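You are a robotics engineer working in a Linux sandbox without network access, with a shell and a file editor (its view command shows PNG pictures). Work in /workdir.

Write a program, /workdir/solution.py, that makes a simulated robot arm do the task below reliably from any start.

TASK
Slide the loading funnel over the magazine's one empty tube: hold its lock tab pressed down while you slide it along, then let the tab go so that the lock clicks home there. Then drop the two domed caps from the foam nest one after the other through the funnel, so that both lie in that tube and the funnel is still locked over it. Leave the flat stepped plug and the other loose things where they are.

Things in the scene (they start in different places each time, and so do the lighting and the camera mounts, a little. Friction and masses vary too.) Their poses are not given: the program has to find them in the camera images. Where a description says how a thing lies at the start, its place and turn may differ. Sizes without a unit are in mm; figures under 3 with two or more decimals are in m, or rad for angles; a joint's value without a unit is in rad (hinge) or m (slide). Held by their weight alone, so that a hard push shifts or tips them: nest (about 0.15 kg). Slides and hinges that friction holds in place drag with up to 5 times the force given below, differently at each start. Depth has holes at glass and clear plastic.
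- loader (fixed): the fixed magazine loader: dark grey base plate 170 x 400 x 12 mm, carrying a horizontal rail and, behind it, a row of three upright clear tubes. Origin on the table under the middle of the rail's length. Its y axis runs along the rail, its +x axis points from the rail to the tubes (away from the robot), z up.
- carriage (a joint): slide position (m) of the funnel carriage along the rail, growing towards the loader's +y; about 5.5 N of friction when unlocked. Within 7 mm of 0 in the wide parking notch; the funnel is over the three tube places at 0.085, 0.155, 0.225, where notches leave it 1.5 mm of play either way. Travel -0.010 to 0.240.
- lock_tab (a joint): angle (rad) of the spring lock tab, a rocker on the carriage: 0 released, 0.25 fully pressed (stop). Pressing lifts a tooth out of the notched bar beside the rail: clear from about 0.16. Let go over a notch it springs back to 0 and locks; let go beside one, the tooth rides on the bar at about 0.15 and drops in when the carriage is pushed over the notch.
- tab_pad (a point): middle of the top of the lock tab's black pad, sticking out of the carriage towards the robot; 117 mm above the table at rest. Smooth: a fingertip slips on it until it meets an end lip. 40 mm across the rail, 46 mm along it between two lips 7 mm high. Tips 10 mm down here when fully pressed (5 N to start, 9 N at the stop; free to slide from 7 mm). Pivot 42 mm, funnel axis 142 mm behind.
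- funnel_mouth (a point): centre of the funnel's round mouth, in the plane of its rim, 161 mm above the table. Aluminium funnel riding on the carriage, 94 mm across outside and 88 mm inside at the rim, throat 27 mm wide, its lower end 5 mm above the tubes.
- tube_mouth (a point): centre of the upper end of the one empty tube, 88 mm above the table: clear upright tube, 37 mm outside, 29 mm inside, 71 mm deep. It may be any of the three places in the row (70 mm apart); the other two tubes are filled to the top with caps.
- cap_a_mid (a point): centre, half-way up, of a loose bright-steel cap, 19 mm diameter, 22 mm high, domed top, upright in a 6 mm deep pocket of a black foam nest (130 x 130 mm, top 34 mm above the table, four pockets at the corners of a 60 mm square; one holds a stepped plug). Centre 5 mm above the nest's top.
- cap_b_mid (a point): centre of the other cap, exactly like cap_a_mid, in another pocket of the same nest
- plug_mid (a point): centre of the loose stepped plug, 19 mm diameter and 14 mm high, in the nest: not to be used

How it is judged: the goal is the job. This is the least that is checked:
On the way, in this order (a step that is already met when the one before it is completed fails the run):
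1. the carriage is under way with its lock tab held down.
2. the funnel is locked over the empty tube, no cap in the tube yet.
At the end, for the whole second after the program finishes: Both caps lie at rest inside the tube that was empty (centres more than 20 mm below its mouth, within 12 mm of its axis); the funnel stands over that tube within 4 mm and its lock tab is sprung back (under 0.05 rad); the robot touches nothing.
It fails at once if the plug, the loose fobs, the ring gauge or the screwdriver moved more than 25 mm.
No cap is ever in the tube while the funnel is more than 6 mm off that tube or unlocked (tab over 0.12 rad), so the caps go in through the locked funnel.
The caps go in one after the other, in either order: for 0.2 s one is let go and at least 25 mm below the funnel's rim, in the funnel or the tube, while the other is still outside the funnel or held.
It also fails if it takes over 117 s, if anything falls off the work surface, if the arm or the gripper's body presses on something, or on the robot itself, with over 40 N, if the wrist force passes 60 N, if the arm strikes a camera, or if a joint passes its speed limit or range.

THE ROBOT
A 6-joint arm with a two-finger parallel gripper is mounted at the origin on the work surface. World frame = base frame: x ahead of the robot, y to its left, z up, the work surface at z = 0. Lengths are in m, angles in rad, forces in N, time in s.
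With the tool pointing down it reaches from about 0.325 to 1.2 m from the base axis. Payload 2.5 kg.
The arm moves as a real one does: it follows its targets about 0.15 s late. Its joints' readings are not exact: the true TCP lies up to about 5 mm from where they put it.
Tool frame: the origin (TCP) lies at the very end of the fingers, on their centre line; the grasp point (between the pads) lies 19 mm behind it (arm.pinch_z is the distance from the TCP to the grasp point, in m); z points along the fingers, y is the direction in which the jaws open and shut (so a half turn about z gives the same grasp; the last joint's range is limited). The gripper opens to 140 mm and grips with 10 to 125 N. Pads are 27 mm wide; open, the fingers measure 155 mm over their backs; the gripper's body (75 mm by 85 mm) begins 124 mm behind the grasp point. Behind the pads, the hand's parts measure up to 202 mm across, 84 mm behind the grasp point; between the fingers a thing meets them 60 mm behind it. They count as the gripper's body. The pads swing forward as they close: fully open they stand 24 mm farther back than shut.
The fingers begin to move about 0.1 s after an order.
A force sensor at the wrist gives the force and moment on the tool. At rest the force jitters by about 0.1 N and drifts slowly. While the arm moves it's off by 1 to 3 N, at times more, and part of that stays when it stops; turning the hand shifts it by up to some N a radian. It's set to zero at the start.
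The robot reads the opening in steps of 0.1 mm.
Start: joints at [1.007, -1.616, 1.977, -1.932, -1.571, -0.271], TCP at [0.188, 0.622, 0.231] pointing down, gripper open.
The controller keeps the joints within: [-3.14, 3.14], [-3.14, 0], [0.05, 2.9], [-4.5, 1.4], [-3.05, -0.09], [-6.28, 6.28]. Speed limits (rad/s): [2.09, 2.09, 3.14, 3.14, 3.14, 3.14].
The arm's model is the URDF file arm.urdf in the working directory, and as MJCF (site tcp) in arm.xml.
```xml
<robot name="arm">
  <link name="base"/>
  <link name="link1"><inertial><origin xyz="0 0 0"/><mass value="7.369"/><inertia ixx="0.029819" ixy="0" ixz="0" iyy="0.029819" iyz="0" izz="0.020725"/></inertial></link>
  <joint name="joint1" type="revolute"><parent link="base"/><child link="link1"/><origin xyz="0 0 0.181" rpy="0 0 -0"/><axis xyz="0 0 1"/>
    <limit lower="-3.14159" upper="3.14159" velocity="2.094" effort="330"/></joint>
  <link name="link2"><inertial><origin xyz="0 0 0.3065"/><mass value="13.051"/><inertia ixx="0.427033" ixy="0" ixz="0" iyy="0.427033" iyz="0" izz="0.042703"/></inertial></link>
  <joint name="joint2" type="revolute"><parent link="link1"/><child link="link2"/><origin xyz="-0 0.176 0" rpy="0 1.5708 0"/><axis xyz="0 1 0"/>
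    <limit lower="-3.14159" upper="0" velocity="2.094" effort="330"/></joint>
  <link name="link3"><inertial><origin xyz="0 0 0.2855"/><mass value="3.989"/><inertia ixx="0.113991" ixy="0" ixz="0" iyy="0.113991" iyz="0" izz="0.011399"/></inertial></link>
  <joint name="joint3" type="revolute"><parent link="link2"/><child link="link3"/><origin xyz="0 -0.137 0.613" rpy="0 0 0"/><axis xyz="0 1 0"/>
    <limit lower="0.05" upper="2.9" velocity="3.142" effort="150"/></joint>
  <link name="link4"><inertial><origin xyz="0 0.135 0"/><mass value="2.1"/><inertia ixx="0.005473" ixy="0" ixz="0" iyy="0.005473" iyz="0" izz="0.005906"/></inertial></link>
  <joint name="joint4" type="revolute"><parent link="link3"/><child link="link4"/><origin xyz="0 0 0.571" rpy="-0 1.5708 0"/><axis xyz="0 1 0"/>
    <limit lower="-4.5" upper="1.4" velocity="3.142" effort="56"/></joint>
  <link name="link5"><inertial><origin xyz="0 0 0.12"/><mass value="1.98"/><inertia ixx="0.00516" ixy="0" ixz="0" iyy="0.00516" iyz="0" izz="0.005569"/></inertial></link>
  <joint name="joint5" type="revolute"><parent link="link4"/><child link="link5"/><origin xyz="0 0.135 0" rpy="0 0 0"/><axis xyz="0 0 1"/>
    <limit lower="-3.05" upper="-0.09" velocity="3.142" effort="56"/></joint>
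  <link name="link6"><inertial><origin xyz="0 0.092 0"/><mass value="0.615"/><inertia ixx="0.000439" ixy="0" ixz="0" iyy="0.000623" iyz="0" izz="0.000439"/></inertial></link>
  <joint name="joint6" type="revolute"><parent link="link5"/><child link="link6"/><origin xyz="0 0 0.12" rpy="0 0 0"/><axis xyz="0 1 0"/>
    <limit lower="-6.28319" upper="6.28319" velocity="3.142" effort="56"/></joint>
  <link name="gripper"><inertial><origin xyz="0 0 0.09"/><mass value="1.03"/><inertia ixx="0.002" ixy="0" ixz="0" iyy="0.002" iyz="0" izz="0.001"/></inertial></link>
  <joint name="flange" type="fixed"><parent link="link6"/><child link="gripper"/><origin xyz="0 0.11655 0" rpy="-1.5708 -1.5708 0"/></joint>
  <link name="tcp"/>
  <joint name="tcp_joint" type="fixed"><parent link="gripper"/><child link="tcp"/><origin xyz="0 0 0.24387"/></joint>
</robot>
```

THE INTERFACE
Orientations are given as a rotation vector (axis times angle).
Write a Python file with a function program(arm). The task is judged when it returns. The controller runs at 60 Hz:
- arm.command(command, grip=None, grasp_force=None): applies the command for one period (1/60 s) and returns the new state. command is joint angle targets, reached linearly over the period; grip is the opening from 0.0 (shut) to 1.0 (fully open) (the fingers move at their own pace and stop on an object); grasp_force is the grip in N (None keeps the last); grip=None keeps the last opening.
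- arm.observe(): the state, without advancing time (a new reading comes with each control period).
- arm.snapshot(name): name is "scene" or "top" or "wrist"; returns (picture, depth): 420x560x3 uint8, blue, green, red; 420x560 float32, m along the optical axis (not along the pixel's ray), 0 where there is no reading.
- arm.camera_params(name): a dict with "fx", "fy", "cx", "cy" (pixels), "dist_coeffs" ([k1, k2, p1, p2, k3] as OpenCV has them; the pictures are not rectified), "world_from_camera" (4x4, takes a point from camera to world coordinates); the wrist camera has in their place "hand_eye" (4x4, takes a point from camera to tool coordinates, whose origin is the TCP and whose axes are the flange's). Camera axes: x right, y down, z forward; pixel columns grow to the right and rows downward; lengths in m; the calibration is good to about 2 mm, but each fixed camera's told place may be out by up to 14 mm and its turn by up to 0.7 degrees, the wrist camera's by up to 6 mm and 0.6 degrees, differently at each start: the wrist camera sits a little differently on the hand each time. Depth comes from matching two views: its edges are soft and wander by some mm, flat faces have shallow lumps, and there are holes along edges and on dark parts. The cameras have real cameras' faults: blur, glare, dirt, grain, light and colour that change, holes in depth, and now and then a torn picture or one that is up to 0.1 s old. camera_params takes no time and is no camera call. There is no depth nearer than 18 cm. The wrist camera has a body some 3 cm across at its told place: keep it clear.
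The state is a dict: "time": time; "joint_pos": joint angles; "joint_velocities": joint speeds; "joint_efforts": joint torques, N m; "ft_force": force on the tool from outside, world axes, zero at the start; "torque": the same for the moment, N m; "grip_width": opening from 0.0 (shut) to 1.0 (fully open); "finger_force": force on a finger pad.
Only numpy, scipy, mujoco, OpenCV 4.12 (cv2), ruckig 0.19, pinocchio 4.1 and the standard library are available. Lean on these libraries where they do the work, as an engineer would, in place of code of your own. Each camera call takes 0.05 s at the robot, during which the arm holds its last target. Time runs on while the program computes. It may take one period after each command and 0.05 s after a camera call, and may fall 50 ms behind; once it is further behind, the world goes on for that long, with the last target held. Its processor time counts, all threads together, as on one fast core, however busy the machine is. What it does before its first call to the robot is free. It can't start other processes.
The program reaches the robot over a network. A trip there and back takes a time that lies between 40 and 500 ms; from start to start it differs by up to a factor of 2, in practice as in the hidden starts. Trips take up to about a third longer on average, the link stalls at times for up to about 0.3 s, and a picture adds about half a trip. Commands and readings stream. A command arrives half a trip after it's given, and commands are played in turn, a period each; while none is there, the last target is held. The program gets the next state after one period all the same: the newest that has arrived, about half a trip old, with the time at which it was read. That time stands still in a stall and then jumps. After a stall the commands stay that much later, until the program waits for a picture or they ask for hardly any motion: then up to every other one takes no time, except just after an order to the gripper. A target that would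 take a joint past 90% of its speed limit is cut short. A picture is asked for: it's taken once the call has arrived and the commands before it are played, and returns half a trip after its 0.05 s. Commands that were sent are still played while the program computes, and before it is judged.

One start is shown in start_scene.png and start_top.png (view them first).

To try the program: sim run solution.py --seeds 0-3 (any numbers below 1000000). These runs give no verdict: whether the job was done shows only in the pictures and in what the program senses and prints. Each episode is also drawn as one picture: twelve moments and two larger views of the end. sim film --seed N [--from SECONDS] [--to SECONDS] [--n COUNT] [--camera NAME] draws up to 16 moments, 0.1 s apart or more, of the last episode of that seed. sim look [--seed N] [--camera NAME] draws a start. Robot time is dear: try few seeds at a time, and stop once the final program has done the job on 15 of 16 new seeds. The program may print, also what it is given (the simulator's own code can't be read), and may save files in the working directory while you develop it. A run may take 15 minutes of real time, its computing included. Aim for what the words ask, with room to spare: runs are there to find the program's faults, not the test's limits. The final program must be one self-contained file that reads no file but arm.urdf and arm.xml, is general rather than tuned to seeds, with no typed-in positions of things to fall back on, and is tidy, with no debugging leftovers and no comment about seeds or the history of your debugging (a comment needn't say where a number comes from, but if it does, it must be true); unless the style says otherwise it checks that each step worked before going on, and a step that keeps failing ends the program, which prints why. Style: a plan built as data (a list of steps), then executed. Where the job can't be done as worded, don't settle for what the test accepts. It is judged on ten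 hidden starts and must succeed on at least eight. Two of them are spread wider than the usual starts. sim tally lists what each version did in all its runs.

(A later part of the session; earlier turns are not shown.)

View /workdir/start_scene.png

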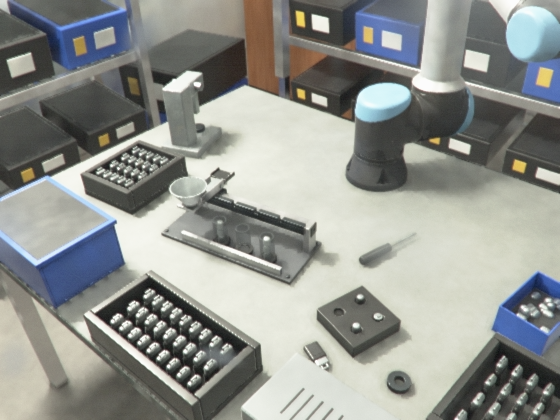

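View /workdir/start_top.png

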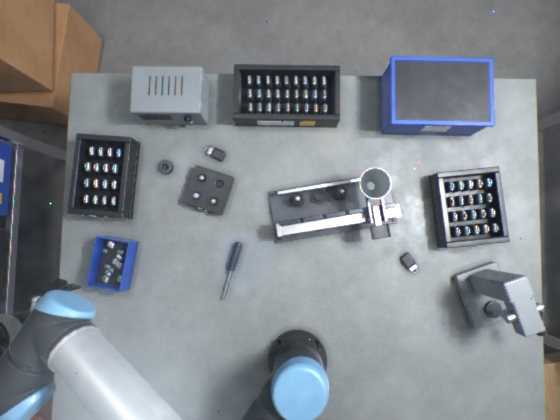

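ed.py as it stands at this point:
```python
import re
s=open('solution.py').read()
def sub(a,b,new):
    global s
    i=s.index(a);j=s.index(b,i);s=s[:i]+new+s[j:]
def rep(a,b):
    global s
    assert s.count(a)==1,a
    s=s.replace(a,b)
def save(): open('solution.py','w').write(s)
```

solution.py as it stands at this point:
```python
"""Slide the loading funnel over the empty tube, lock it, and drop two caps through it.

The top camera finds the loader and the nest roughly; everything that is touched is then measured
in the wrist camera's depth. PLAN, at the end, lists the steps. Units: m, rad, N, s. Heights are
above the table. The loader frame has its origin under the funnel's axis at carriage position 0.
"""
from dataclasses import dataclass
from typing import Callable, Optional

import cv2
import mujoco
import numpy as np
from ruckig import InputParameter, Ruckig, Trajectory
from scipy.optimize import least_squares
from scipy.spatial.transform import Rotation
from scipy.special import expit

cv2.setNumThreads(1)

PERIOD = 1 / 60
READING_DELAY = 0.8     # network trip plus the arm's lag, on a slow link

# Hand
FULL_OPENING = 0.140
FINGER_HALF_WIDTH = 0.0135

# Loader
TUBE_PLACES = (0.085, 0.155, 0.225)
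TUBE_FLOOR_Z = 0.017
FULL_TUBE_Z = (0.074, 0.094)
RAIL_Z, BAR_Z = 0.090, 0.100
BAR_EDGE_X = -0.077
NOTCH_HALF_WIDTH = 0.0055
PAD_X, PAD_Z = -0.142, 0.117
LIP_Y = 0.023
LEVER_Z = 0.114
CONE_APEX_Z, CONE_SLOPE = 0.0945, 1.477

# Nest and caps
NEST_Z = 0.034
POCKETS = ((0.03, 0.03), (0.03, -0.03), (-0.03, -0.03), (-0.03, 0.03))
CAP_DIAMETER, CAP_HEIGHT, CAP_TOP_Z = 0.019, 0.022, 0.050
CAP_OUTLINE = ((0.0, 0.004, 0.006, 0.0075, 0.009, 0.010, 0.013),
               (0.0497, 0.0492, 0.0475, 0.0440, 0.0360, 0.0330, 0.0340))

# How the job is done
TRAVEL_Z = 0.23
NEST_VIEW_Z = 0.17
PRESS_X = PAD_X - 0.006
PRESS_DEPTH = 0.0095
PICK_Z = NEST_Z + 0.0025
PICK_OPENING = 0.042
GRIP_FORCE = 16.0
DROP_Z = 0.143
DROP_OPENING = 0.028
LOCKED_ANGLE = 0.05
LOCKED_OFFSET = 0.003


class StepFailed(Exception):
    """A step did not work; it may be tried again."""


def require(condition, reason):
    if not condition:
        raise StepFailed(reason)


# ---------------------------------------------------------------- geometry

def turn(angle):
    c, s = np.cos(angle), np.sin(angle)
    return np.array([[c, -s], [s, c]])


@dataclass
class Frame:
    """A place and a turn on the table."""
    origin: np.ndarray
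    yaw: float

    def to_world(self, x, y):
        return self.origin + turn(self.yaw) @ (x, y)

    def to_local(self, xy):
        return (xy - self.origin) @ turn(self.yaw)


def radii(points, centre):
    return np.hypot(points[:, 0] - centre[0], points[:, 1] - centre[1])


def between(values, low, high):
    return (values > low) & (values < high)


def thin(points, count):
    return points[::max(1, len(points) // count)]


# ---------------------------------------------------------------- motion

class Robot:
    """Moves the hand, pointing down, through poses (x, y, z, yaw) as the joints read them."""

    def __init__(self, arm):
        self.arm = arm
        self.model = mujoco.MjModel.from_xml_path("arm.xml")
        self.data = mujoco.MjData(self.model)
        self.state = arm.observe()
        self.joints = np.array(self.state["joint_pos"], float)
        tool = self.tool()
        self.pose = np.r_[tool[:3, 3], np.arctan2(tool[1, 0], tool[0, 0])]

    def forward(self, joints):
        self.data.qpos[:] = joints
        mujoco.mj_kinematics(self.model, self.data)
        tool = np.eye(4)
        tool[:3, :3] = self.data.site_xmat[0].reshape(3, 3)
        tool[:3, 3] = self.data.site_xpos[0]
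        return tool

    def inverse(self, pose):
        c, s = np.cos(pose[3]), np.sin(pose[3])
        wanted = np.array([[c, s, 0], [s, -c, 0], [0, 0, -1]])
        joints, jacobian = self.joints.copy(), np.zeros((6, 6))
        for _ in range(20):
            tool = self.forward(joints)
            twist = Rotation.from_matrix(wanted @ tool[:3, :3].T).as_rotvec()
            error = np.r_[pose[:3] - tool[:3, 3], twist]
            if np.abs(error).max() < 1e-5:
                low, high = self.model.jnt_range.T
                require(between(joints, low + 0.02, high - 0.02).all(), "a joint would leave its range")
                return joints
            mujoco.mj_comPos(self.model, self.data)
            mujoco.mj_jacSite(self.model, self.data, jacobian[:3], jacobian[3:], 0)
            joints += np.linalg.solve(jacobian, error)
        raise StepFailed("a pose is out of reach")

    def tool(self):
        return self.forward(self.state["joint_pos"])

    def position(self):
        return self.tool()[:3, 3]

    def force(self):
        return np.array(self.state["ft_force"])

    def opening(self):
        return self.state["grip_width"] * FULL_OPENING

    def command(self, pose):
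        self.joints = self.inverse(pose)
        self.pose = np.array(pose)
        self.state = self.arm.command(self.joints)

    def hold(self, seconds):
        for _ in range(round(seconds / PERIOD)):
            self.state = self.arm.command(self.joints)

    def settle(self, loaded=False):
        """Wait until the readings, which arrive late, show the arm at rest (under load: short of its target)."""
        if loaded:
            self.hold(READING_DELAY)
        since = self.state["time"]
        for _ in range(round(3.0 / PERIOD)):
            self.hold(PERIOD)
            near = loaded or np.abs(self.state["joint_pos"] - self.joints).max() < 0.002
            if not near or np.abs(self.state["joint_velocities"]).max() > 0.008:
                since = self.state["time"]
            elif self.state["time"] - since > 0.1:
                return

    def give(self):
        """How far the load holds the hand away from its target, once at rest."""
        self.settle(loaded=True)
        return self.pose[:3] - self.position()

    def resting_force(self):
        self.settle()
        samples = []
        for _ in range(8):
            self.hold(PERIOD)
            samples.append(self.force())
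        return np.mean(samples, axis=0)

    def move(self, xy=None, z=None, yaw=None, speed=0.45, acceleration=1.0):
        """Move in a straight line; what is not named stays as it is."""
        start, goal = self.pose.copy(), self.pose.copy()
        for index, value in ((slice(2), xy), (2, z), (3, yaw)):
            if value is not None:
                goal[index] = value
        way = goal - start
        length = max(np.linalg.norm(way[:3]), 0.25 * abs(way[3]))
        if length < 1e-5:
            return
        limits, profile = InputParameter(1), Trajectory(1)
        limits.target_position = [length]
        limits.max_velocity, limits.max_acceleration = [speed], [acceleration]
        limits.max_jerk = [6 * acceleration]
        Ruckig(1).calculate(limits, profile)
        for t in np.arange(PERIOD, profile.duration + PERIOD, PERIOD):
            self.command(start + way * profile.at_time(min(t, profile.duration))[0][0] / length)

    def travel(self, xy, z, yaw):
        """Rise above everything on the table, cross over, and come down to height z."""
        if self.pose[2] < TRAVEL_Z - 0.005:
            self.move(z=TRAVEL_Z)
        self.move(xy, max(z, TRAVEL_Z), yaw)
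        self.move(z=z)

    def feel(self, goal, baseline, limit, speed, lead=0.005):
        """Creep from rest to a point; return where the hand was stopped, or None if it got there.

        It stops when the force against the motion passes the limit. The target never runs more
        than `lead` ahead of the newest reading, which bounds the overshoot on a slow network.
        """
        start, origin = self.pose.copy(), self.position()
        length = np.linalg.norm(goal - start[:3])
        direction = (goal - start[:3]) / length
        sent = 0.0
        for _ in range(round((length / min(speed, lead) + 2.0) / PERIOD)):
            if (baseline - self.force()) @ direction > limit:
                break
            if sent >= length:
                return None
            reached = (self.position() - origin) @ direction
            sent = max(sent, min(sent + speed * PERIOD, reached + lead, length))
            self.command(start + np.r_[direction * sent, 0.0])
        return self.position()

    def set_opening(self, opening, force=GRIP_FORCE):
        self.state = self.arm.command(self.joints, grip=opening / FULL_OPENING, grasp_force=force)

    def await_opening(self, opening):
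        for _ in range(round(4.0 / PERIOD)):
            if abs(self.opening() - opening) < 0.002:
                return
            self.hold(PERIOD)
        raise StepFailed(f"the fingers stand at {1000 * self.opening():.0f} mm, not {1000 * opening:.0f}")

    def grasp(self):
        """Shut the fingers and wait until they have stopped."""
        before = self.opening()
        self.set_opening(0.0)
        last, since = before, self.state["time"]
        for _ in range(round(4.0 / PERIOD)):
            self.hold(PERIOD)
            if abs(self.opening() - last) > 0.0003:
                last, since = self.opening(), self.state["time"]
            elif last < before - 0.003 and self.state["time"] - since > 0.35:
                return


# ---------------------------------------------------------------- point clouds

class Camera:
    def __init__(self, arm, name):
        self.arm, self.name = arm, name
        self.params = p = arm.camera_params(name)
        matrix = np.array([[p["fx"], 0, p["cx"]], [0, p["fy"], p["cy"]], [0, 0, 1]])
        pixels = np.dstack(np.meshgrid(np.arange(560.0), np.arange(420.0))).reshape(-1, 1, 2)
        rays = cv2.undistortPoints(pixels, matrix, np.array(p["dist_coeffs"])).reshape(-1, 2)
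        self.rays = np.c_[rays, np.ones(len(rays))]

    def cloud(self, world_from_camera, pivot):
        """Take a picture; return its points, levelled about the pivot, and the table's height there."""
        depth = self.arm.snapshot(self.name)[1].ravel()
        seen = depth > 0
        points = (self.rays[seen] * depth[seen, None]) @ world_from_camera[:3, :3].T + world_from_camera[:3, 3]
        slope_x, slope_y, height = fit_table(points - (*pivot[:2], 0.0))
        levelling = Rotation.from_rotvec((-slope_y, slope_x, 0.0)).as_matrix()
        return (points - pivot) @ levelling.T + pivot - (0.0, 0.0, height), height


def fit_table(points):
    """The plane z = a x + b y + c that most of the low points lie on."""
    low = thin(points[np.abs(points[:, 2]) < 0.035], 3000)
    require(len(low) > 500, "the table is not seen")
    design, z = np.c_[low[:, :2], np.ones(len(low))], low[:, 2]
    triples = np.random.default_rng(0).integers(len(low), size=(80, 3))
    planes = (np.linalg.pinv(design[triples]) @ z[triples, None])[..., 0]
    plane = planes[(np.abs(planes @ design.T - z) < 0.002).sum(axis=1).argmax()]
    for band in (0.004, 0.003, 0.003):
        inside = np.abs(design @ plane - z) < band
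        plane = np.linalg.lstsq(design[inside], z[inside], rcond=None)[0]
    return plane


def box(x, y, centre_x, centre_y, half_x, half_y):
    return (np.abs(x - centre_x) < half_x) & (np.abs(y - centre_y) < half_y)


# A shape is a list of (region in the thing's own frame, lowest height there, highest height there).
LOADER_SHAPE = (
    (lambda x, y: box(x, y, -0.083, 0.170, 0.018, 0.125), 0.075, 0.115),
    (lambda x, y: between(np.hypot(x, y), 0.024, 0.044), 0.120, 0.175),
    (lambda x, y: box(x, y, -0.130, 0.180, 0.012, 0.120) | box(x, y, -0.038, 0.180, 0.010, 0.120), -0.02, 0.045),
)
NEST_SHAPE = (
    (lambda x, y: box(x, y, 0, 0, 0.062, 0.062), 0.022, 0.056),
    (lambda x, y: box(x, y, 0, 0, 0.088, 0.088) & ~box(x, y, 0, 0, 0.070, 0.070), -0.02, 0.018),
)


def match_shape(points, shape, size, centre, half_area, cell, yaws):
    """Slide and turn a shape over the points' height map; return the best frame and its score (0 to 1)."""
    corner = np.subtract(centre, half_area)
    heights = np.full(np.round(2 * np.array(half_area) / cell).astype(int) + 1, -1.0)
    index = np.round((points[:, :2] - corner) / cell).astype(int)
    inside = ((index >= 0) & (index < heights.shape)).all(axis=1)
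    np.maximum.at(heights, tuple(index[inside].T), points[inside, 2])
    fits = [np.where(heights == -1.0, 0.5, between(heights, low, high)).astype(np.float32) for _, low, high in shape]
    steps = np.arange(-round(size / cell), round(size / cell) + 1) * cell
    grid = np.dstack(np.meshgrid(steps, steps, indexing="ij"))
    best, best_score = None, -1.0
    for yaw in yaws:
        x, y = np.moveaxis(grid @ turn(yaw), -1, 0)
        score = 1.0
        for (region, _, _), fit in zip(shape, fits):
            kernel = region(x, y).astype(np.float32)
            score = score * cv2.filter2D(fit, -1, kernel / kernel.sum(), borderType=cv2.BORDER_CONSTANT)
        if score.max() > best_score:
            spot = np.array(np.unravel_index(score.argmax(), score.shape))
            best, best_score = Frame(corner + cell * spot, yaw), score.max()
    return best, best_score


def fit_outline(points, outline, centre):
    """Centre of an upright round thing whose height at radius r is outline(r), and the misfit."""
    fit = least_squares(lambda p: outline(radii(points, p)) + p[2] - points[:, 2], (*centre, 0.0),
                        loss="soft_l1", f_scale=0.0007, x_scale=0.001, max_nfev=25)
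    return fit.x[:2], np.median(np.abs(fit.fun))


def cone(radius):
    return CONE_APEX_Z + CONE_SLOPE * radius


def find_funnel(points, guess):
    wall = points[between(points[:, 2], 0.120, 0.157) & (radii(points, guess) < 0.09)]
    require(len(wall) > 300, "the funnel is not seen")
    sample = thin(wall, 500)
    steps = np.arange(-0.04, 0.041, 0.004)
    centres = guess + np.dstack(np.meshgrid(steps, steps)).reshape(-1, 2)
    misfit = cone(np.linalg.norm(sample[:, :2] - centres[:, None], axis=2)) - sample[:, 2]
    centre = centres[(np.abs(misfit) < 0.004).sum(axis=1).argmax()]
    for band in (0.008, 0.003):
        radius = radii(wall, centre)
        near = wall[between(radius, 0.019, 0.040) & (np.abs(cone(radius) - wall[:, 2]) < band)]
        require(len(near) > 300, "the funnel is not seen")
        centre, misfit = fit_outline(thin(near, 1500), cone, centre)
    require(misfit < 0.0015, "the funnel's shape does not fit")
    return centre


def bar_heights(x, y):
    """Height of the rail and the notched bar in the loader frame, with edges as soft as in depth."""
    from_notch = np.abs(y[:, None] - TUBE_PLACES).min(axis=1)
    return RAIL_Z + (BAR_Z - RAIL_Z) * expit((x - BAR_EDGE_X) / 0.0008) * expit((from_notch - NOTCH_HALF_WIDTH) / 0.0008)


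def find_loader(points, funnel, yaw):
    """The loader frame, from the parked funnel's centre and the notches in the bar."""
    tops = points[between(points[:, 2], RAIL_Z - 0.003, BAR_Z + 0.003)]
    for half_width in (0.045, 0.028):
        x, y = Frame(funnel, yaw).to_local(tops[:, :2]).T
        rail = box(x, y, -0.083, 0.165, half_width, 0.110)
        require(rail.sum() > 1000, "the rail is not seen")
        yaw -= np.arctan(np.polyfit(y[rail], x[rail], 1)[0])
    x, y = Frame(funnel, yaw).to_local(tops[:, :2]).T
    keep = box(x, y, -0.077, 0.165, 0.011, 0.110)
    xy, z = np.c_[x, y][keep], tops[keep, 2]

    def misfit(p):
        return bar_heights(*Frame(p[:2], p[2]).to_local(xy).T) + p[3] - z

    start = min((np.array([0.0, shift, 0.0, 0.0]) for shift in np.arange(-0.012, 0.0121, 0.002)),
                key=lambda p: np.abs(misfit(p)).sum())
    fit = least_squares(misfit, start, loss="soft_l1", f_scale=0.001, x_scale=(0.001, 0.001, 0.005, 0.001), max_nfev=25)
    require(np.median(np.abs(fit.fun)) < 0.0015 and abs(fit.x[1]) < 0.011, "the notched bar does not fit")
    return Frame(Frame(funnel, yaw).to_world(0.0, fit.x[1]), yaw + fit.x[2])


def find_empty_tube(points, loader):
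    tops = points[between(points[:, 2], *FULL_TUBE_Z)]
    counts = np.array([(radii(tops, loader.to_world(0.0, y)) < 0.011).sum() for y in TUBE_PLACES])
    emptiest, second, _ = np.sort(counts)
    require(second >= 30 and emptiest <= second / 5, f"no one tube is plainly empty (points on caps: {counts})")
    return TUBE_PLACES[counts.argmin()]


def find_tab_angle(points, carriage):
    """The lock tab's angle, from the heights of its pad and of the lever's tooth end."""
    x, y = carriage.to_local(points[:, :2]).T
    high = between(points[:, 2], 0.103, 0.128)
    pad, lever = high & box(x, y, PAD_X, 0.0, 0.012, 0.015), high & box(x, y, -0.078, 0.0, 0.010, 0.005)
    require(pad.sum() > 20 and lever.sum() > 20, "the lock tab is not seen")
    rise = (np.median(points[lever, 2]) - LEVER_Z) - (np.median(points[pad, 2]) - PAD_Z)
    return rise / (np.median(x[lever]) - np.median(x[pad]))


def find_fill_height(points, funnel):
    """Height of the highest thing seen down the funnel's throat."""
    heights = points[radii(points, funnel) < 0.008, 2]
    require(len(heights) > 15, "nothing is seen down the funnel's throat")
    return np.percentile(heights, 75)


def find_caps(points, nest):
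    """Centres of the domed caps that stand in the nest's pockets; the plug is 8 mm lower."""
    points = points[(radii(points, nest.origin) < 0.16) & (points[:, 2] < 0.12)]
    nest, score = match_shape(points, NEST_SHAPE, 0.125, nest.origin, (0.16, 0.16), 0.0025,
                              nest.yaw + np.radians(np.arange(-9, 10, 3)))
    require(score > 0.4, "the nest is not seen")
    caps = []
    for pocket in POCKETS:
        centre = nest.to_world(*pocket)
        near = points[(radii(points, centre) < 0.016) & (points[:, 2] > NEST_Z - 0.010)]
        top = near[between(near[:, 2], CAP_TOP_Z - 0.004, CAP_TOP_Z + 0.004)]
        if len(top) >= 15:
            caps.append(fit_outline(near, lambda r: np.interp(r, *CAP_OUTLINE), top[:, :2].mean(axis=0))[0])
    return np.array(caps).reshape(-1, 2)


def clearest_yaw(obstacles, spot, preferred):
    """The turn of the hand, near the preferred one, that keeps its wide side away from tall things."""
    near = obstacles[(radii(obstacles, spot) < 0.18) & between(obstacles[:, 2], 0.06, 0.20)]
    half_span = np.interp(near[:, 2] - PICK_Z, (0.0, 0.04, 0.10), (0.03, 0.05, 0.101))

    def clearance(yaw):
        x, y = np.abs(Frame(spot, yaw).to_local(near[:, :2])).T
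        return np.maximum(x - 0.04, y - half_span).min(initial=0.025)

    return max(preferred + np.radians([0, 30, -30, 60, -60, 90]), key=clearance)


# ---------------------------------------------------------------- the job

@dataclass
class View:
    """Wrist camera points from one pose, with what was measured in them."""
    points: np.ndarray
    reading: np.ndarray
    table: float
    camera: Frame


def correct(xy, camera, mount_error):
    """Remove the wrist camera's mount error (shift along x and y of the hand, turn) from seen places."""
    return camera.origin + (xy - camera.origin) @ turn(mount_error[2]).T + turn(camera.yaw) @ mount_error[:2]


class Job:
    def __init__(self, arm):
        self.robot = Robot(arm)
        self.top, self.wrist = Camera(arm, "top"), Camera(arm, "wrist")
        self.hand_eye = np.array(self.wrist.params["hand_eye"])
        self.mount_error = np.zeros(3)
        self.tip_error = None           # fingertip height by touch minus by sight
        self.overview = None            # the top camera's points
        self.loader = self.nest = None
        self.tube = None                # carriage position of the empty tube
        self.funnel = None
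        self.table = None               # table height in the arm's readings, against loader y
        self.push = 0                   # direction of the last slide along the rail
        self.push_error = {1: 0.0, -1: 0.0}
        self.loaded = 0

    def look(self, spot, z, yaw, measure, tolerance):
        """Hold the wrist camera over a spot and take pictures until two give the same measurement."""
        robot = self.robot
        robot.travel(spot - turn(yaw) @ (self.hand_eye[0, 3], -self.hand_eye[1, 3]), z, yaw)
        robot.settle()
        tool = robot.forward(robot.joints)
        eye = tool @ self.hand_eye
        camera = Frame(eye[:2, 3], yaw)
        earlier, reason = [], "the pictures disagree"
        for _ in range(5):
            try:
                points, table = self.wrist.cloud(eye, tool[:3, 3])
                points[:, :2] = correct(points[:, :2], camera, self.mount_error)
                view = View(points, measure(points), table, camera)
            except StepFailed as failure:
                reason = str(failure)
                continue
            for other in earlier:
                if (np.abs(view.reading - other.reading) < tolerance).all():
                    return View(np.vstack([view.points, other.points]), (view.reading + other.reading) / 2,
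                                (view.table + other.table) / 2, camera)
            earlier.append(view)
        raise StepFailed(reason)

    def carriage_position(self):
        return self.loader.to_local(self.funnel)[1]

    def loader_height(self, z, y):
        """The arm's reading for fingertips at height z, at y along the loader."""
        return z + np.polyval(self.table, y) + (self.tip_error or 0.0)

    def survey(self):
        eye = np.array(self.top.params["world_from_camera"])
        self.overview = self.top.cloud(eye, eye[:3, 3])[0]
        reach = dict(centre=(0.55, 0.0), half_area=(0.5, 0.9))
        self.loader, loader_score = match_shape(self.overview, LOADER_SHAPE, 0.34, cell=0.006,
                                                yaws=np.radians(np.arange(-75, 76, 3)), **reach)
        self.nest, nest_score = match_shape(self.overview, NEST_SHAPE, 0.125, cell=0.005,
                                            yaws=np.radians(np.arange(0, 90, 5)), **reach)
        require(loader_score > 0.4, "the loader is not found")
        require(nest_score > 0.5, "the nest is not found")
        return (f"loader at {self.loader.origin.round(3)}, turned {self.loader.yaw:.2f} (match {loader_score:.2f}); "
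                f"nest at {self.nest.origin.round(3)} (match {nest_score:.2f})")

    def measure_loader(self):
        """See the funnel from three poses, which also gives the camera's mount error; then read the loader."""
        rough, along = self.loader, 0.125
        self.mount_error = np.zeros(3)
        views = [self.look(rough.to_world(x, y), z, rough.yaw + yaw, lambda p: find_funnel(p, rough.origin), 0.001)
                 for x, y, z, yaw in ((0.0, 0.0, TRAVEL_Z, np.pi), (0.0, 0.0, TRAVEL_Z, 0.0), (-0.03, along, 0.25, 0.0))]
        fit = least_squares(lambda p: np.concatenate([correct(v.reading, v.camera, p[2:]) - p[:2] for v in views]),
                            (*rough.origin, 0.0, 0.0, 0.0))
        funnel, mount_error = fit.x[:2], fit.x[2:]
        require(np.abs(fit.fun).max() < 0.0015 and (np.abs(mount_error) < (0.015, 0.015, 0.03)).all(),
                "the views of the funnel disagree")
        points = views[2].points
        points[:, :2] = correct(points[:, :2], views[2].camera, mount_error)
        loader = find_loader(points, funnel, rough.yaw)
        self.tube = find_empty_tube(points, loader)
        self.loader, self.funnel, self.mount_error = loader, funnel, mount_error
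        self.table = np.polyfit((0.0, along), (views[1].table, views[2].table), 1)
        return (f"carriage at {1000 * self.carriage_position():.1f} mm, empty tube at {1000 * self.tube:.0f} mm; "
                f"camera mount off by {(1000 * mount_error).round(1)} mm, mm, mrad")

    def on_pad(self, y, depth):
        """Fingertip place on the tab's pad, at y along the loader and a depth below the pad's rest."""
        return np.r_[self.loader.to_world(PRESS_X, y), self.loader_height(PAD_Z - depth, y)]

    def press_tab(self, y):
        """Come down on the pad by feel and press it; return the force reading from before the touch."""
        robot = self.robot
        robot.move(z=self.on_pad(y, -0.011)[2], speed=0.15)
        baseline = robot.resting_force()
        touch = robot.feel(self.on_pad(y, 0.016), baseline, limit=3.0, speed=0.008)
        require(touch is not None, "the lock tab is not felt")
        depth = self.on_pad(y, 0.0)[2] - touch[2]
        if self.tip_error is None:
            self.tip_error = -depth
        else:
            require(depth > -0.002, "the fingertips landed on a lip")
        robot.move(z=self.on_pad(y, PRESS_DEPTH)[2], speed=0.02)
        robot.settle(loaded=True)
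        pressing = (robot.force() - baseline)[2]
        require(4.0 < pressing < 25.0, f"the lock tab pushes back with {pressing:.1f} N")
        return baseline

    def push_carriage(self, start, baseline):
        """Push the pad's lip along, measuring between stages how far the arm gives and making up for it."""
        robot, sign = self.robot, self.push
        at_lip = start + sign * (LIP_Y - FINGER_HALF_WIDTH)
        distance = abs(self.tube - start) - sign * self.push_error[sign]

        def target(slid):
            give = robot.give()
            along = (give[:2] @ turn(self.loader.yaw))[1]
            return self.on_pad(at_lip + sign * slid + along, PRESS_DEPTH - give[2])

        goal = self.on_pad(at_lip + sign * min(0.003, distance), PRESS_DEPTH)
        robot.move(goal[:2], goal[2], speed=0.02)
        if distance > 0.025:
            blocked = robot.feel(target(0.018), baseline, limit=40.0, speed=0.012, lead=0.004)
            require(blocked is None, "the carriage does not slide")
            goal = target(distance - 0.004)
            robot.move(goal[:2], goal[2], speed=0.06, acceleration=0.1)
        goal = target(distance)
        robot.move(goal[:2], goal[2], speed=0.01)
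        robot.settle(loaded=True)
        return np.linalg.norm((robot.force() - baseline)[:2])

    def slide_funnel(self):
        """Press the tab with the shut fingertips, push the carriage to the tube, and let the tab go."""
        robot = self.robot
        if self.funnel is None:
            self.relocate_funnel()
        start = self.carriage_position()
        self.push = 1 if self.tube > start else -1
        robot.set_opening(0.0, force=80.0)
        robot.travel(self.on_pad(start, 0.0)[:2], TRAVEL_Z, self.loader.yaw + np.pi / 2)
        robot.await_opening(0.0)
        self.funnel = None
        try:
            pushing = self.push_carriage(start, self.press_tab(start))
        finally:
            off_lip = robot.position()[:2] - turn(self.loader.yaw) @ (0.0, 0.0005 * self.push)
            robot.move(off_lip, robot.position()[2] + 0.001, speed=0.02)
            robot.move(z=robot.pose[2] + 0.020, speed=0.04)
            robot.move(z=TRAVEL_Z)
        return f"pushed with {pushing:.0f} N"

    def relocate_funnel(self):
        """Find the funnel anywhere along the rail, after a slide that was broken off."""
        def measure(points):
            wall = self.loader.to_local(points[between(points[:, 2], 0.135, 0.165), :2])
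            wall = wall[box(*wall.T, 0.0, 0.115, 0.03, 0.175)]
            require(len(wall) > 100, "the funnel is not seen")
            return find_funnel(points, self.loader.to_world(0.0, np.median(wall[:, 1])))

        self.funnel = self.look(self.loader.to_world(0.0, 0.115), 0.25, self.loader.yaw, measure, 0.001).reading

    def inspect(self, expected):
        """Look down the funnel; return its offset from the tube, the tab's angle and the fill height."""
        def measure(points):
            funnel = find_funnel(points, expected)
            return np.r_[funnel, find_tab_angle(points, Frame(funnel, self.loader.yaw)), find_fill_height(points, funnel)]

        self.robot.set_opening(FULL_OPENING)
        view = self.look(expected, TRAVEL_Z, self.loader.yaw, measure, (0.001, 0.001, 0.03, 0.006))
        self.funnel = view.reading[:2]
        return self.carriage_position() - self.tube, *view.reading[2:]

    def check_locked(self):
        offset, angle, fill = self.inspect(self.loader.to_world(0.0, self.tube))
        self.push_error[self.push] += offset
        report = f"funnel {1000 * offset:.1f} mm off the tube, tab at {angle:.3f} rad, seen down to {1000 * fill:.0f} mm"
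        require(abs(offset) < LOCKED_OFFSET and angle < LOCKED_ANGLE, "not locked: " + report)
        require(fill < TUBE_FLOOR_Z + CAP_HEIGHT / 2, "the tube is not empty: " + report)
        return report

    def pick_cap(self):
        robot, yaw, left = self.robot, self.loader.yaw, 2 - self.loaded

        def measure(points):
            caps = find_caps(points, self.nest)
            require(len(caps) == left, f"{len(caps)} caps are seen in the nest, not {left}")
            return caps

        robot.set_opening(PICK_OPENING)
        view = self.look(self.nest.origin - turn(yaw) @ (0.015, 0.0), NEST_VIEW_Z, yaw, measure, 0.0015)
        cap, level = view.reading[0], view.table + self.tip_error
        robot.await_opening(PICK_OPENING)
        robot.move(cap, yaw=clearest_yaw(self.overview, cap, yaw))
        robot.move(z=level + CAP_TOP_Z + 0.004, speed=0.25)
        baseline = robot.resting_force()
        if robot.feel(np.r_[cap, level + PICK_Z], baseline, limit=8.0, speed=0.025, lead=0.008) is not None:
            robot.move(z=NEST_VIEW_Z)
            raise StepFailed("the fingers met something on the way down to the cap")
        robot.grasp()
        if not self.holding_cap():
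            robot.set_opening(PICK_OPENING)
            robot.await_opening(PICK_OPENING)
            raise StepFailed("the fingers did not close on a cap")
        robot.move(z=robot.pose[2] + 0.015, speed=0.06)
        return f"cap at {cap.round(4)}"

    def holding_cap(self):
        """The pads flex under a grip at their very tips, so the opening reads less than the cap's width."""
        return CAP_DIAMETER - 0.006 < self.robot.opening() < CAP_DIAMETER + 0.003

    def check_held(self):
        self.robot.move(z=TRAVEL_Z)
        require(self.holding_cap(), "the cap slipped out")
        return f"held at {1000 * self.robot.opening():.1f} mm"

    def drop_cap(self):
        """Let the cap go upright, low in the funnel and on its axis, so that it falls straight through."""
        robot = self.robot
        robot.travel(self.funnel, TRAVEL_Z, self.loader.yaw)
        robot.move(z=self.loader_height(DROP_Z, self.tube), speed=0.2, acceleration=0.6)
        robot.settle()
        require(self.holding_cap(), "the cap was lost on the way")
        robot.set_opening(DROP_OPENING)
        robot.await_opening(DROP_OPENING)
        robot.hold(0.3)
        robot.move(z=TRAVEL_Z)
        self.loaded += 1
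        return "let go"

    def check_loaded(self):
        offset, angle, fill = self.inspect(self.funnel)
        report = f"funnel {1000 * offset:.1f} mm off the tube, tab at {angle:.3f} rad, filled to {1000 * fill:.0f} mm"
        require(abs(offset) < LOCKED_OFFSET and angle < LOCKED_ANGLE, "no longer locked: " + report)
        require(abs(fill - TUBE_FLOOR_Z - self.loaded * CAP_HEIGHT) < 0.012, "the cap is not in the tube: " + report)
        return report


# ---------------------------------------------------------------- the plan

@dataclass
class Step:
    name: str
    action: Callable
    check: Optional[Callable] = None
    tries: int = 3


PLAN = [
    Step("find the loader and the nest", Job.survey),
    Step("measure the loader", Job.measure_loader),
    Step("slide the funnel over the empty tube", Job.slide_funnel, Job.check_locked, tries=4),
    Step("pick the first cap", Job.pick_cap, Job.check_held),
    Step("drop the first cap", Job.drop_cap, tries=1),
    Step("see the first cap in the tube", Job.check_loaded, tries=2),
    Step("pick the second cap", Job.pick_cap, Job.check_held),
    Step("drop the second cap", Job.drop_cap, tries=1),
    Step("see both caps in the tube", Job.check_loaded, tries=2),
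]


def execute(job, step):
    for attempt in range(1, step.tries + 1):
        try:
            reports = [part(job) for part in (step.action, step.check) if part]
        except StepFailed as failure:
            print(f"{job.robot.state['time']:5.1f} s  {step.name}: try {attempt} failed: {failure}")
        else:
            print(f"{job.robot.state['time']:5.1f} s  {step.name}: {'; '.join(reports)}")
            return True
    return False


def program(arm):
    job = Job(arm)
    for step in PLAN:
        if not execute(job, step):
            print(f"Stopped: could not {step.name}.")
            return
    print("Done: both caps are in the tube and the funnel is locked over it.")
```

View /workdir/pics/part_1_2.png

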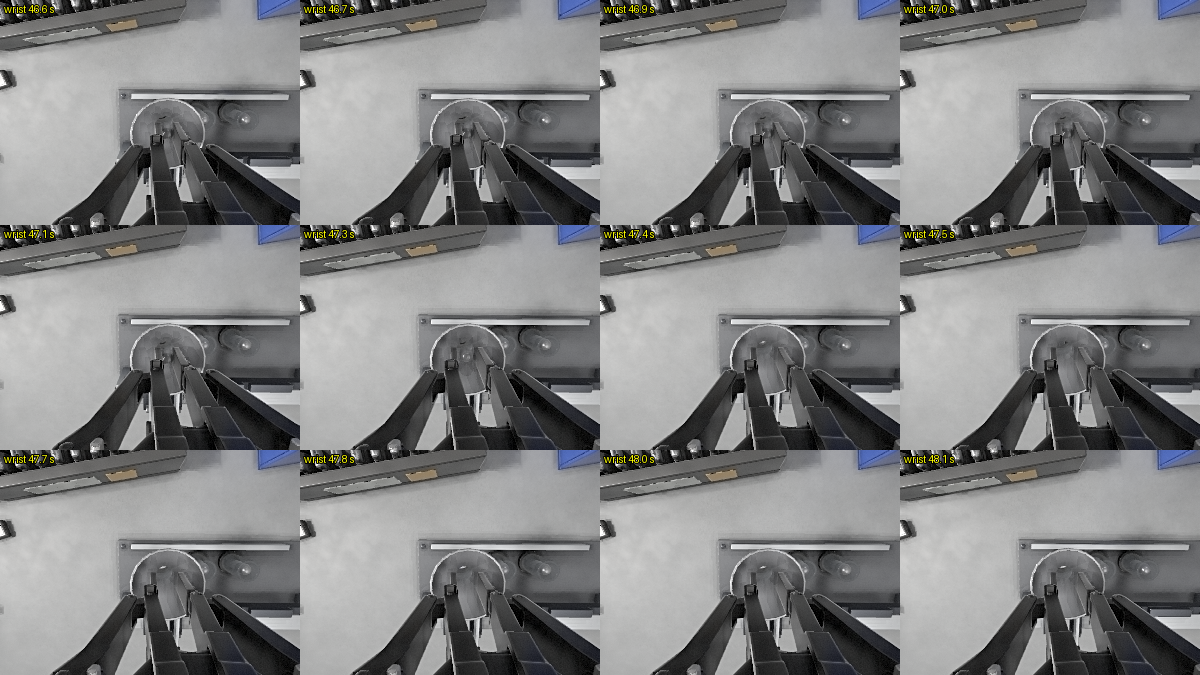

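```bash
cd /workdir; cat > e3.py <<'E'
from ed import *
rep('''            goal = target(distance - 0.004)
            robot.move(goal[:2], goal[2], speed=0.06, acceleration=0.1)
''','''            stages = int(np.ceil((distance - 0.022) / LONGEST_STAGE))
            for slid in np.linspace(0.018, distance - 0.004, stages + 1)[1:]:
                goal = target(slid)
                robot.move(goal[:2], goal[2], speed=0.06, acceleration=0.15)
''')
rep('PICK_Z = NEST','LONGEST_STAGE = 0.075\nPICK_Z = NEST')
rep('''        if robot.feel(np.r_[cap, level + PICK_Z], baseline, limit=8.0, speed=0.025, lead=0.008) is not None:
''','''        blocked = robot.feel(np.r_[cap, level + PICK_Z], baseline, limit=8.0, speed=0.025, lead=0.008)
        if blocked is not None or (robot.resting_force() - baseline)[2] > 8.0:
''')
rep('CAP_DIAMETER, CAP_HEIGHT, CAP_TOP_Z = 0.019, 0.022, 0.050','CAP_DIAMETER, CAP_TOP_Z = 0.019, 0.050\nCAP_LAYER = 0.020       # a cap in the tube adds 19 mm lying, 22 mm upright')
rep('TUBE_FLOOR_Z + CAP_HEIGHT / 2','TUBE_FLOOR_Z + CAP_LAYER / 2')
rep('self.loaded * CAP_HEIGHT) < 0.012','self.loaded * CAP_LAYER) < CAP_LAYER / 2')
s_=None
import ed
ed.s=ed.s.replace("job.robot.state['time']","job.robot.arm.observe()['time']")
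save()
E
python e3.py; cat solution.py rec.py > dev.py; sim run dev.py --seeds 3-8
```

```text
seed 3: ran (68.72 s, 0.76 s of it while the program computed)
  peaks (forces smoothed over 0.04 s; joint_speed as a share of its limit): {'wrist_N': 15.24, 'joint_speed': 0.65}
  printed:
      0.8 s  find the loader and the nest: loader at [ 0.62 -0.24], turned 0.05 (match 0.94); nest at [0.465 0.27 ] (match 0.98)
     11.9 s  measure the loader: carriage at 5.0 mm, empty tube at 85 mm; camera mount off by [-0.7 -0.   2.8] mm, mm, mrad
     32.1 s  slide the funnel over the empty tube: pushed with 12 N; funnel -0.7 mm off the tube, tab at 0.005 rad, seen down to 18 mm
     42.7 s  pick the first cap: cap at [0.495  0.2965]; held at 16.8 mm
     47.5 s  drop the first cap: let go
     49.8 s  see the first cap in the tube: funnel -0.7 mm off the tube, tab at -0.001 rad, filled to 38 mm
     60.2 s  pick the second cap: cap at [0.4275 0.2451]; held at 16.8 mm
     64.9 s  drop the second cap: let go
     67.2 s  see both caps in the tube: funnel -0.8 mm off the tube, tab at -0.001 rad, filled to 56 mm
    Done: both caps are in the tube and the funnel is locked over it.
    d/r_413538.pkl
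seed 4: ran (67.38 s, 1.32 s of it while the program computed)
  peaks (forces smoothed over 0.04 s; joint_speed as a share of its limit): {'wrist_N': 15.16, 'joint_speed': 0.65}
  printed:
      1.2 s  find the loader and the nest: loader at [ 0.596 -0.228], turned -0.16 (match 0.98); nest at [0.575 0.27 ] (match 0.98)
     11.7 s  measure the loader: carriage at -3.1 mm, empty tube at 155 mm; camera mount off by [-2.2 -0.   1.2] mm, mm, mrad
     32.9 s  slide the funnel over the empty tube: pushed with 12 N; funnel -1.3 mm off the tube, tab at -0.004 rad, seen down to 19 mm
     43.1 s  pick the first cap: cap at [0.601  0.3012]; held at 16.7 mm
     47.5 s  drop the first cap: let go
     49.6 s  see the first cap in the tube: funnel -1.4 mm off the tube, tab at 0.000 rad, filled to 38 mm
     59.4 s  pick the second cap: cap at [0.5425 0.287 ]; held at 16.7 mm
     63.8 s  drop the second cap: let go
     65.9 s  see both caps in the tube: funnel -1.3 mm off the tube, tab at 0.001 rad, filled to 60 mm
    Done: both caps are in the tube and the funnel is locked over it.
    d/r_385693.pkl
seed 5: ran (70.73 s, 1.02 s of it while the program computed)
  peaks (forces smoothed over 0.04 s; joint_speed as a share of its limit): {'wrist_N': 15.68, 'joint_speed': 0.64}
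  printed:
      1.0 s  find the loader and the nest: loader at [ 0.662 -0.246], turned -0.10 (match 0.96); nest at [0.56 0.31] (match 0.98)
     12.1 s  measure the loader: carriage at 4.3 mm, empty tube at 155 mm; camera mount off by [-5.2  2.1 10. ] mm, mm, mrad
     34.2 s  slide the funnel over the empty tube: pushed with 13 N; funnel -0.2 mm off the tube, tab at -0.002 rad, seen down to 18 mm
     44.8 s  pick the first cap: cap at [0.5308 0.3463]; held at 16.8 mm
     49.5 s  drop the first cap: let go
     51.8 s  see the first cap in the tube: funnel -0.2 mm off the tube, tab at -0.003 rad, filled to 36 mm
     62.4 s  pick the second cap: cap at [0.5241 0.2863]; held at 16.8 mm
     67.0 s  drop the second cap: let go
     69.3 s  see both caps in the tube: funnel -0.3 mm off the tube, tab at 0.001 rad, filled to 54 mm
    Done: both caps are in the tube and the funnel is locked over it.
    d/r_397104.pkl
seed 6: ran (68.25 s, 1.34 s of it while the program computed)
  peaks (forces smoothed over 0.04 s; joint_speed as a share of its limit): {'wrist_N': 15.27, 'joint_speed': 0.64}
  printed:
      1.2 s  find the loader and the nest: loader at [ 0.602 -0.216], turned 0.00 (match 0.96); nest at [0.375 0.365] (match 0.96)
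     11.4 s  measure the loader: carriage at 3.8 mm, empty tube at 155 mm; camera mount off by [-0.2  1.6  3.5] mm, mm, mrad
     33.9 s  slide the funnel over the empty tube: pushed with 12 N; funnel -0.8 mm off the tube, tab at 0.001 rad, seen down to 18 mm
     43.9 s  pick the first cap: cap at [0.3837 0.3186]; held at 16.8 mm
     48.4 s  drop the first cap: let go
     50.5 s  see the first cap in the tube: funnel -0.8 mm off the tube, tab at -0.002 rad, filled to 35 mm
     60.2 s  pick the second cap: cap at [0.3446 0.3633]; held at 16.8 mm
     64.9 s  drop the second cap: let go
     66.8 s  see both caps in the tube: funnel -0.8 mm off the tube, tab at -0.004 rad, filled to 54 mm
    Done: both caps are in the tube and the funnel is locked over it.
    d/r_420733.pkl
seed 7: ran (72.82 s, 0.69 s of it while the program computed)
  peaks (forces smoothed over 0.04 s; joint_speed as a share of its limit): {'wrist_N': 15.3, 'joint_speed': 0.65}
  printed:
      0.8 s  find the loader and the nest: loader at [ 0.578 -0.186], turned -0.10 (match 0.98); nest at [0.44  0.405] (match 0.96)
     12.3 s  measure the loader: carriage at -0.8 mm, empty tube at 155 mm; camera mount off by [ 0.  -1.5 -1. ] mm, mm, mrad
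     35.0 s  slide the funnel over the empty tube: pushed with 12 N; funnel -0.8 mm off the tube, tab at 0.001 rad, seen down to 19 mm
     45.9 s  pick the first cap: cap at [0.4304 0.4392]; held at 16.8 mm
     50.7 s  drop the first cap: let go
     53.3 s  see the first cap in the tube: funnel -0.9 mm off the tube, tab at 0.001 rad, filled to 38 mm
     64.1 s  pick the second cap: cap at [0.4186 0.3804]; held at 16.8 mm
     68.9 s  drop the second cap: let go
     71.3 s  see both caps in the tube: funnel -0.9 mm off the tube, tab at 0.000 rad, filled to 56 mm
    Done: both caps are in the tube and the funnel is locked over it.
    d/r_377782.pkl
seed 8: ran (72.68 s, 1.19 s of it while the program computed)
  peaks (forces smoothed over 0.04 s; joint_speed as a share of its limit): {'wrist_N': 16.21, 'joint_speed': 0.64}
  printed:
      1.2 s  find the loader and the nest: loader at [ 0.656 -0.228], turned 0.10 (match 0.95); nest at [0.495 0.375] (match 0.95)
     12.2 s  measure the loader: carriage at 3.7 mm, empty tube at 225 mm; camera mount off by [ 0.8 -0.9  9.5] mm, mm, mrad
     37.0 s  slide the funnel over the empty tube: pushed with 14 N; funnel 0.3 mm off the tube, tab at 0.001 rad, seen down to 18 mm
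     47.4 s  pick the first cap: cap at [0.525  0.4052]; held at 16.8 mm
     52.0 s  drop the first cap: let go
     54.2 s  see the first cap in the tube: funnel 0.1 mm off the tube, tab at -0.001 rad, filled to 38 mm
     64.4 s  pick the second cap: cap at [0.4603 0.3495]; held at 16.8 mm
     69.0 s  drop the second cap: let go
     71.2 s  see both caps in the tube: funnel 0.2 mm off the tube, tab at -0.002 rad, filled to 59 mm
    Done: both caps are in the tube and the funnel is locked over it.
    d/r_418927.pkl
seed 3 drawn, picture: /workdir/pics/film_12_3.png
seed 4 drawn, picture: /workdir/pics/film_12_4.png
seed 5 drawn, picture: /workdir/pics/film_12_5.png
seed 6 drawn, picture: /workdir/pics/film_12_6.png
seed 7 drawn, picture: /workdir/pics/film_12_7.png
seed 8 drawn, picture: /workdir/pics/film_12_8.png
6 run
```

```bash
cd /workdir; cat > an.py <<'E'
import pickle,sys,numpy as np
from solution import *
np.set_printoptions(precision=2,suppress=True,linewidth=200)
for f,off in(('382997',.1),('401439',0),('413538',-.7),('385693',-1.3),('397104',-.2),('420733',-.8),('377782',-.8),('418927',.3)):
    S,L=pickle.load(open(f'd/r_{f}.pkl','rb'))
    class A:
        def observe(s):return dict(joint_pos=L[0,7:13])
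    r=Robot(A())
    C=np.array([r.forward(l[1:7])[:3,3] for l in L]);P=np.array([r.forward(l[7:13])[:3,3] for l in L])
    k=np.where((L[:,0]<36)&(P[:,2]<P[L[:,0]<36,2].min()+.003)&(C[:,2]<C[L[:,0]<36,2].min()+.003))[0]
    c0=C[k[0]];d=C[k[-30],:2]-c0[:2];d/=np.linalg.norm(d)
    y=(P[k,:2]-c0[:2])@d*1000;F=-(L[k,13:15]-L[k[0]-150,13:15])@d;Fx=(L[k,13:15]-L[k[0]-150,13:15])@[d[1],-d[0]]
    a=np.median(F[(y>4)&(y<8)]);b=np.median(F[(y>14)&(y<25)]);i=np.argmax((F>(a+b)/2)&(y>5))
    print(f,off,'pad F %.1f slide F %.1f lip at %.2f..%.2f'%(a,b,y[i-1],y[i]),'end',y.max().round(2),'Fx',Fx[-10].round(1),'z',(P[k[y>12],2].min()*1e3).round(1),(P[k[y>12],2].max()*1e3).round(1),'cmd',(c0[2]*1e3).round(1),len(S))
E
python an.py
```

```text
382997 0.1 pad F 3.8 slide F 11.9 lip at 9.14..9.37 end 97.85 Fx -3.0 z 109.9 111.3 cmd 110.2 17
401439 0 pad F 3.6 slide F 9.1 lip at 8.36..8.68 end 235.28 Fx -6.6 z 109.4 110.9 cmd 110.0 17
413538 -0.7 pad F 3.5 slide F 12.1 lip at 9.50..9.68 end 89.6 Fx -1.7 z 110.0 111.3 cmd 110.2 17
385693 -1.3 pad F 5.1 slide F 12.9 lip at 10.37..10.44 end 167.62 Fx 1.9 z 109.8 111.0 cmd 110.1 17
397104 -0.2 pad F 3.4 slide F 12.1 lip at 8.84..9.05 end 160.28 Fx -4.5 z 109.8 111.2 cmd 110.2 17
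420733 -0.8 pad F 3.7 slide F 12.3 lip at 9.33..9.55 end 160.7 Fx -1.1 z 109.9 111.2 cmd 110.1 17
377782 -0.8 pad F 3.6 slide F 12.2 lip at 9.67..9.93 end 165.34 Fx -0.5 z 109.7 111.0 cmd 110.0 17
418927 0.3 pad F 3.6 slide F 12.2 lip at 8.78..8.99 end 230.8 Fx -6.2 z 109.5 111.4 cmd 110.2 17
```

```bash
cd /workdir; cat > an2.py <<'E'
import pickle,sys,numpy as np
from solution import *
import solution
np.set_printoptions(precision=1,suppress=True,linewidth=200)
for f,off in(('382997',.1),('401439',0),('413538',-.7),('385693',-1.3),('397104',-.2),('420733',-.8),('377782',-.8),('418927',.3)):
    S,L=pickle.load(open(f'd/r_{f}.pkl','rb'))
    class A:
        def observe(s):return dict(joint_pos=L[0,7:13])
        def camera_params(s,n):return S[0 if n=='top' else 1]['p']
        def snapshot(s,n):return 0,s.d
    a=A();j=Job(a);a.d=S[0]['d'];j.survey();V=[]
    def view(k):
        a.d=S[k]['d'];T=j.robot.forward(S[k]['q']);E=T@j.hand_eye;P,h=j.wrist.cloud(E,T[:3,3]);return P,Frame(E[:2,3],np.arctan2(T[1,0],T[0,0]))
    V={k:view(k) for k in(1,2,3,4,5,6,7,8,11,12,15,16)}
    F=[(find_funnel(V[k][0],j.loader.origin),V[k][1]) for k in range(1,7)]
    fit=least_squares(lambda p:np.concatenate([correct(f,c,p[2:])-p[:2] for f,c in F]),[*j.loader.origin,0,0,0]);f0,me=fit.x[:2],fit.x[2:]
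    for P,c in V.values():P[:,:2]=correct(P[:,:2],c,me)
    l=find_loader(np.vstack([V[5][0],V[6][0]]),f0,j.loader.yaw);tube=find_empty_tube(V[5][0],l)
    f1=np.mean([find_funnel(V[k][0],l.to_world(0,tube)) for k in(7,8,11,12,15,16)],0);d=f1-f0;yt=np.arctan2(-d[0],d[1])
    ls=[find_loader(V[k][0],f0,j.loader.yaw) for k in(3,4,5,6)]
    P=np.vstack([V[5][0],V[6][0]]);cs=[]
    for y in TUBE_PLACES:
        if y!=tube:
            n=P[(radii(P,l.to_world(0,y))<.008)&between(P[:,2],.074,.094)]
            c=fit_outline(n,lambda r:np.interp(r,*CAP_OUTLINE)+.035,l.to_world(0,y))[0];cs.append(Frame(f0,yt).to_local(c)-[0,y])
    def leverY(P):
        x,y=Frame(f0,yt).to_local(P[:,:2]).T;k=box(x,y,-.142,0,.012,.03)&between(P[:,2],.1195,.128);return (np.median(y[k&(y>0)])+np.median(y[k&(y<0)]))/2*1e3
    print(f,off,tube,'yaw err %.1f'%((l.yaw-yt)*1e3),np.array([(m.yaw-yt)*1e3 for m in ls]),'notch',np.array([Frame(f0,yt).to_local(m.to_world(-.07,.155))[1]-.155 for m in ls])*1e3,'caps',np.ravel(cs)*1e3,'slid %.1f'%((np.linalg.norm(d)-tube)*1e3),'lips %.1f %.1f'%(leverY(V[3][0]),leverY(V[4][0])),np.abs(fit.fun).max().round(5))
E
python an2.py
```

```text
382997 0.1 0.085 yaw err -0.8 [ 0.9 -1.7 -0.5 -1.1] notch [3.2 3.4 3.2 3.4] caps [-0.   2.6  0.4  2.8] slid 3.3 lips 0.6 0.6 0.00015
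401439 0 0.225 yaw err -3.5 [-2.7 -1.3 -6.6 -0.5] notch [-0.1  0.6  0.7  1.2] caps [ 0.2  1.3 -0.1  0.9] slid 0.8 lips -0.2 -0.2 0.00054
413538 -0.7 0.085 yaw err 4.5 [-1.  -0.6  2.9  5.7] notch [-5.4 -5.3 -5.4 -5.1] caps [-0.8 -5.1 -0.2 -5.3] slid -5.7 lips -0.8 -0.8 0.00054
385693 -1.3 0.155 yaw err 4.4 [-4.9 -5.2  3.   6. ] notch [2.7 2.9 2.9 2.8] caps [ 0.   2.  -0.7  2.8] slid 1.8 lips -0.3 -0.4 0.00012
397104 -0.2 0.155 yaw err -2.0 [-1.9 -0.8 -0.7 -3.3] notch [-3.6 -3.8 -4.1 -4.2] caps [-0.5 -3.4  0.1 -4.2] slid -4.5 lips -1.0 -0.8 0.00038
420733 -0.8 0.155 yaw err 2.7 [5.1 4.4 3.1 2.2] notch [-4.7 -4.6 -3.6 -4.3] caps [-0.2 -3.9 -0.2 -3.7] slid -4.7 lips -0.7 -0.7 0.00056
377782 -0.8 0.155 yaw err 2.4 [-1.2 -2.   1.6  3. ] notch [0.8 1.  0.7 0.7] caps [0.  0.3 0.1 1. ] slid -0.1 lips -0.8 0.1 0.00021
418927 0.3 0.225 yaw err -3.2 [-4.  -4.5 -3.3 -3.2] notch [-2.5 -2.9 -3.4 -3.6] caps [-0.9 -2.7 -0.1 -3.6] slid -3.6 lips 0.2 -0.1 0.0001
```

```bash
cd /workdir; cat > e4.py <<'E'
from ed import *
sub('        points = views[2].points','        self.loader, self.funnel, self.mount_error','''        for view in views:
            view.points[:, :2] = correct(view.points[:, :2], view.camera, mount_error)
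        loader = find_loader(np.vstack([views[1].points, views[2].points]), funnel, rough.yaw)
        self.tube = find_empty_tube(views[2].points, loader)
''')
rep("FINGER_HALF_WIDTH = 0.0135\n","FINGER_HALF_WIDTH = 0.0135\nFINGER_FLEX = 0.0004    # lost motion when the fingertips push sideways\n")
rep("(LIP_Y - FINGER_HALF_WIDTH)","(LIP_Y - FINGER_HALF_WIDTH + FINGER_FLEX)")
rep("CONE_APEX_Z, CONE","RIM_RADIUS, RIM_Z = 0.047, 0.161\nCONE_APEX_Z, CONE")
rep("        robot.move(cap, yaw=clearest_yaw(self.overview, cap, yaw))\n","""        rim = [(*Frame(self.funnel, angle).to_world(RIM_RADIUS, 0.0), RIM_Z) for angle in np.arange(0, 2 * np.pi, 0.3)]
        robot.move(cap, yaw=clearest_yaw(np.vstack([self.overview, rim]), cap, yaw))
""")
rep('''    keep = box(x, y, -0.077, 0.165, 0.011, 0.110)
''','''    keep = box(x, y, BAR_EDGE_X, 0.165, 0.011, 0.110)
''')
save()
E
python e4.py
cat solution.py > devA.py; cat >> devA.py <<'E'
_i=Job.__init__
def _i2(s,a): _i(s,a); s.push_error[1]=-0.004
Job.__init__=_i2
_cy=clearest_yaw
clearest_yaw=lambda o,s,p: p+np.pi/2
E
cat solution.py > devB.py; cat >> devB.py <<'E'
_pc=Job.push_carriage;_n=[0]
def _pc2(s,st,b):
    _n[0]+=1
    if _n[0]==1:
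        s.push_error[1]=0.03;_pc(s,st,b);s.push_error[1]=0.004;raise StepFailed('injected')
    return _pc(s,st,b)
Job.push_carriage=_pc2
E
sim run devA.py --seeds 9; sim run devB.py --seeds 10
```

```text
seed 9: ran (87.58 s, 0.97 s of it while the program computed)
  peaks (forces smoothed over 0.04 s; joint_speed as a share of its limit): {'wrist_N': 14.71, 'joint_speed': 0.65}
  printed:
      1.1 s  find the loader and the nest: loader at [ 0.56  -0.288], turned 0.10 (match 0.99); nest at [0.44  0.405] (match 0.97)
     12.0 s  measure the loader: carriage at 4.9 mm, empty tube at 155 mm; camera mount off by [-1.3  3.1  4.8] mm, mm, mrad
     34.2 s  slide the funnel over the empty tube: try 1 failed: not locked: funnel 4.5 mm off the tube, tab at 0.159 rad, seen down to 18 mm
     49.0 s  slide the funnel over the empty tube: pushed with 11 N; funnel 1.4 mm off the tube, tab at -0.003 rad, seen down to 18 mm
     60.3 s  pick the first cap: cap at [0.4519 0.4311]; held at 16.8 mm
     65.3 s  drop the first cap: let go
     67.6 s  see the first cap in the tube: funnel 1.1 mm off the tube, tab at -0.002 rad, filled to 39 mm
     79.0 s  pick the second cap: cap at [0.3921 0.4219]; held at 16.7 mm
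     83.9 s  drop the second cap: let go
     86.2 s  see both caps in the tube: funnel 1.3 mm off the tube, tab at -0.003 rad, filled to 59 mm
    Done: both caps are in the tube and the funnel is locked over it.
seed 9 drawn, picture: /workdir/pics/film_13_9.png
1 run
seed 10: ran (100.58 s, 0.59 s of it while the program computed)
  peaks (forces smoothed over 0.04 s; joint_speed as a share of its limit): {'wrist_N': 15.84, 'joint_speed': 0.66}
  printed:
      0.8 s  find the loader and the nest: loader at [ 0.584 -0.138], turned -0.10 (match 0.96); nest at [0.515 0.375] (match 0.98)
     10.9 s  measure the loader: carriage at 5.3 mm, empty tube at 225 mm; camera mount off by [ 2.6 -4.2  2.5] mm, mm, mrad
     31.6 s  slide the funnel over the empty tube: try 1 failed: injected
     53.1 s  slide the funnel over the empty tube: try 2 failed: not locked: funnel -4.1 mm off the tube, tab at 0.156 rad, seen down to 18 mm
     67.4 s  slide the funnel over the empty tube: pushed with 12 N; funnel 0.1 mm off the tube, tab at -0.001 rad, seen down to 18 mm
     77.1 s  pick the first cap: cap at [0.5332 0.4176]; held at 16.8 mm
     81.4 s  drop the first cap: let go
     83.4 s  see the first cap in the tube: funnel 0.1 mm off the tube, tab at -0.003 rad, filled to 38 mm
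     92.8 s  pick the second cap: cap at [0.4902 0.3449]; held at 16.7 mm
     97.0 s  drop the second cap: let go
     99.2 s  see both caps in the tube: funnel 0.2 mm off the tube, tab at -0.005 rad, filled to 54 mm
    Done: both caps are in the tube and the funnel is locked over it.
seed 10 drawn, picture: /workdir/pics/film_14_10.png
1 run
```

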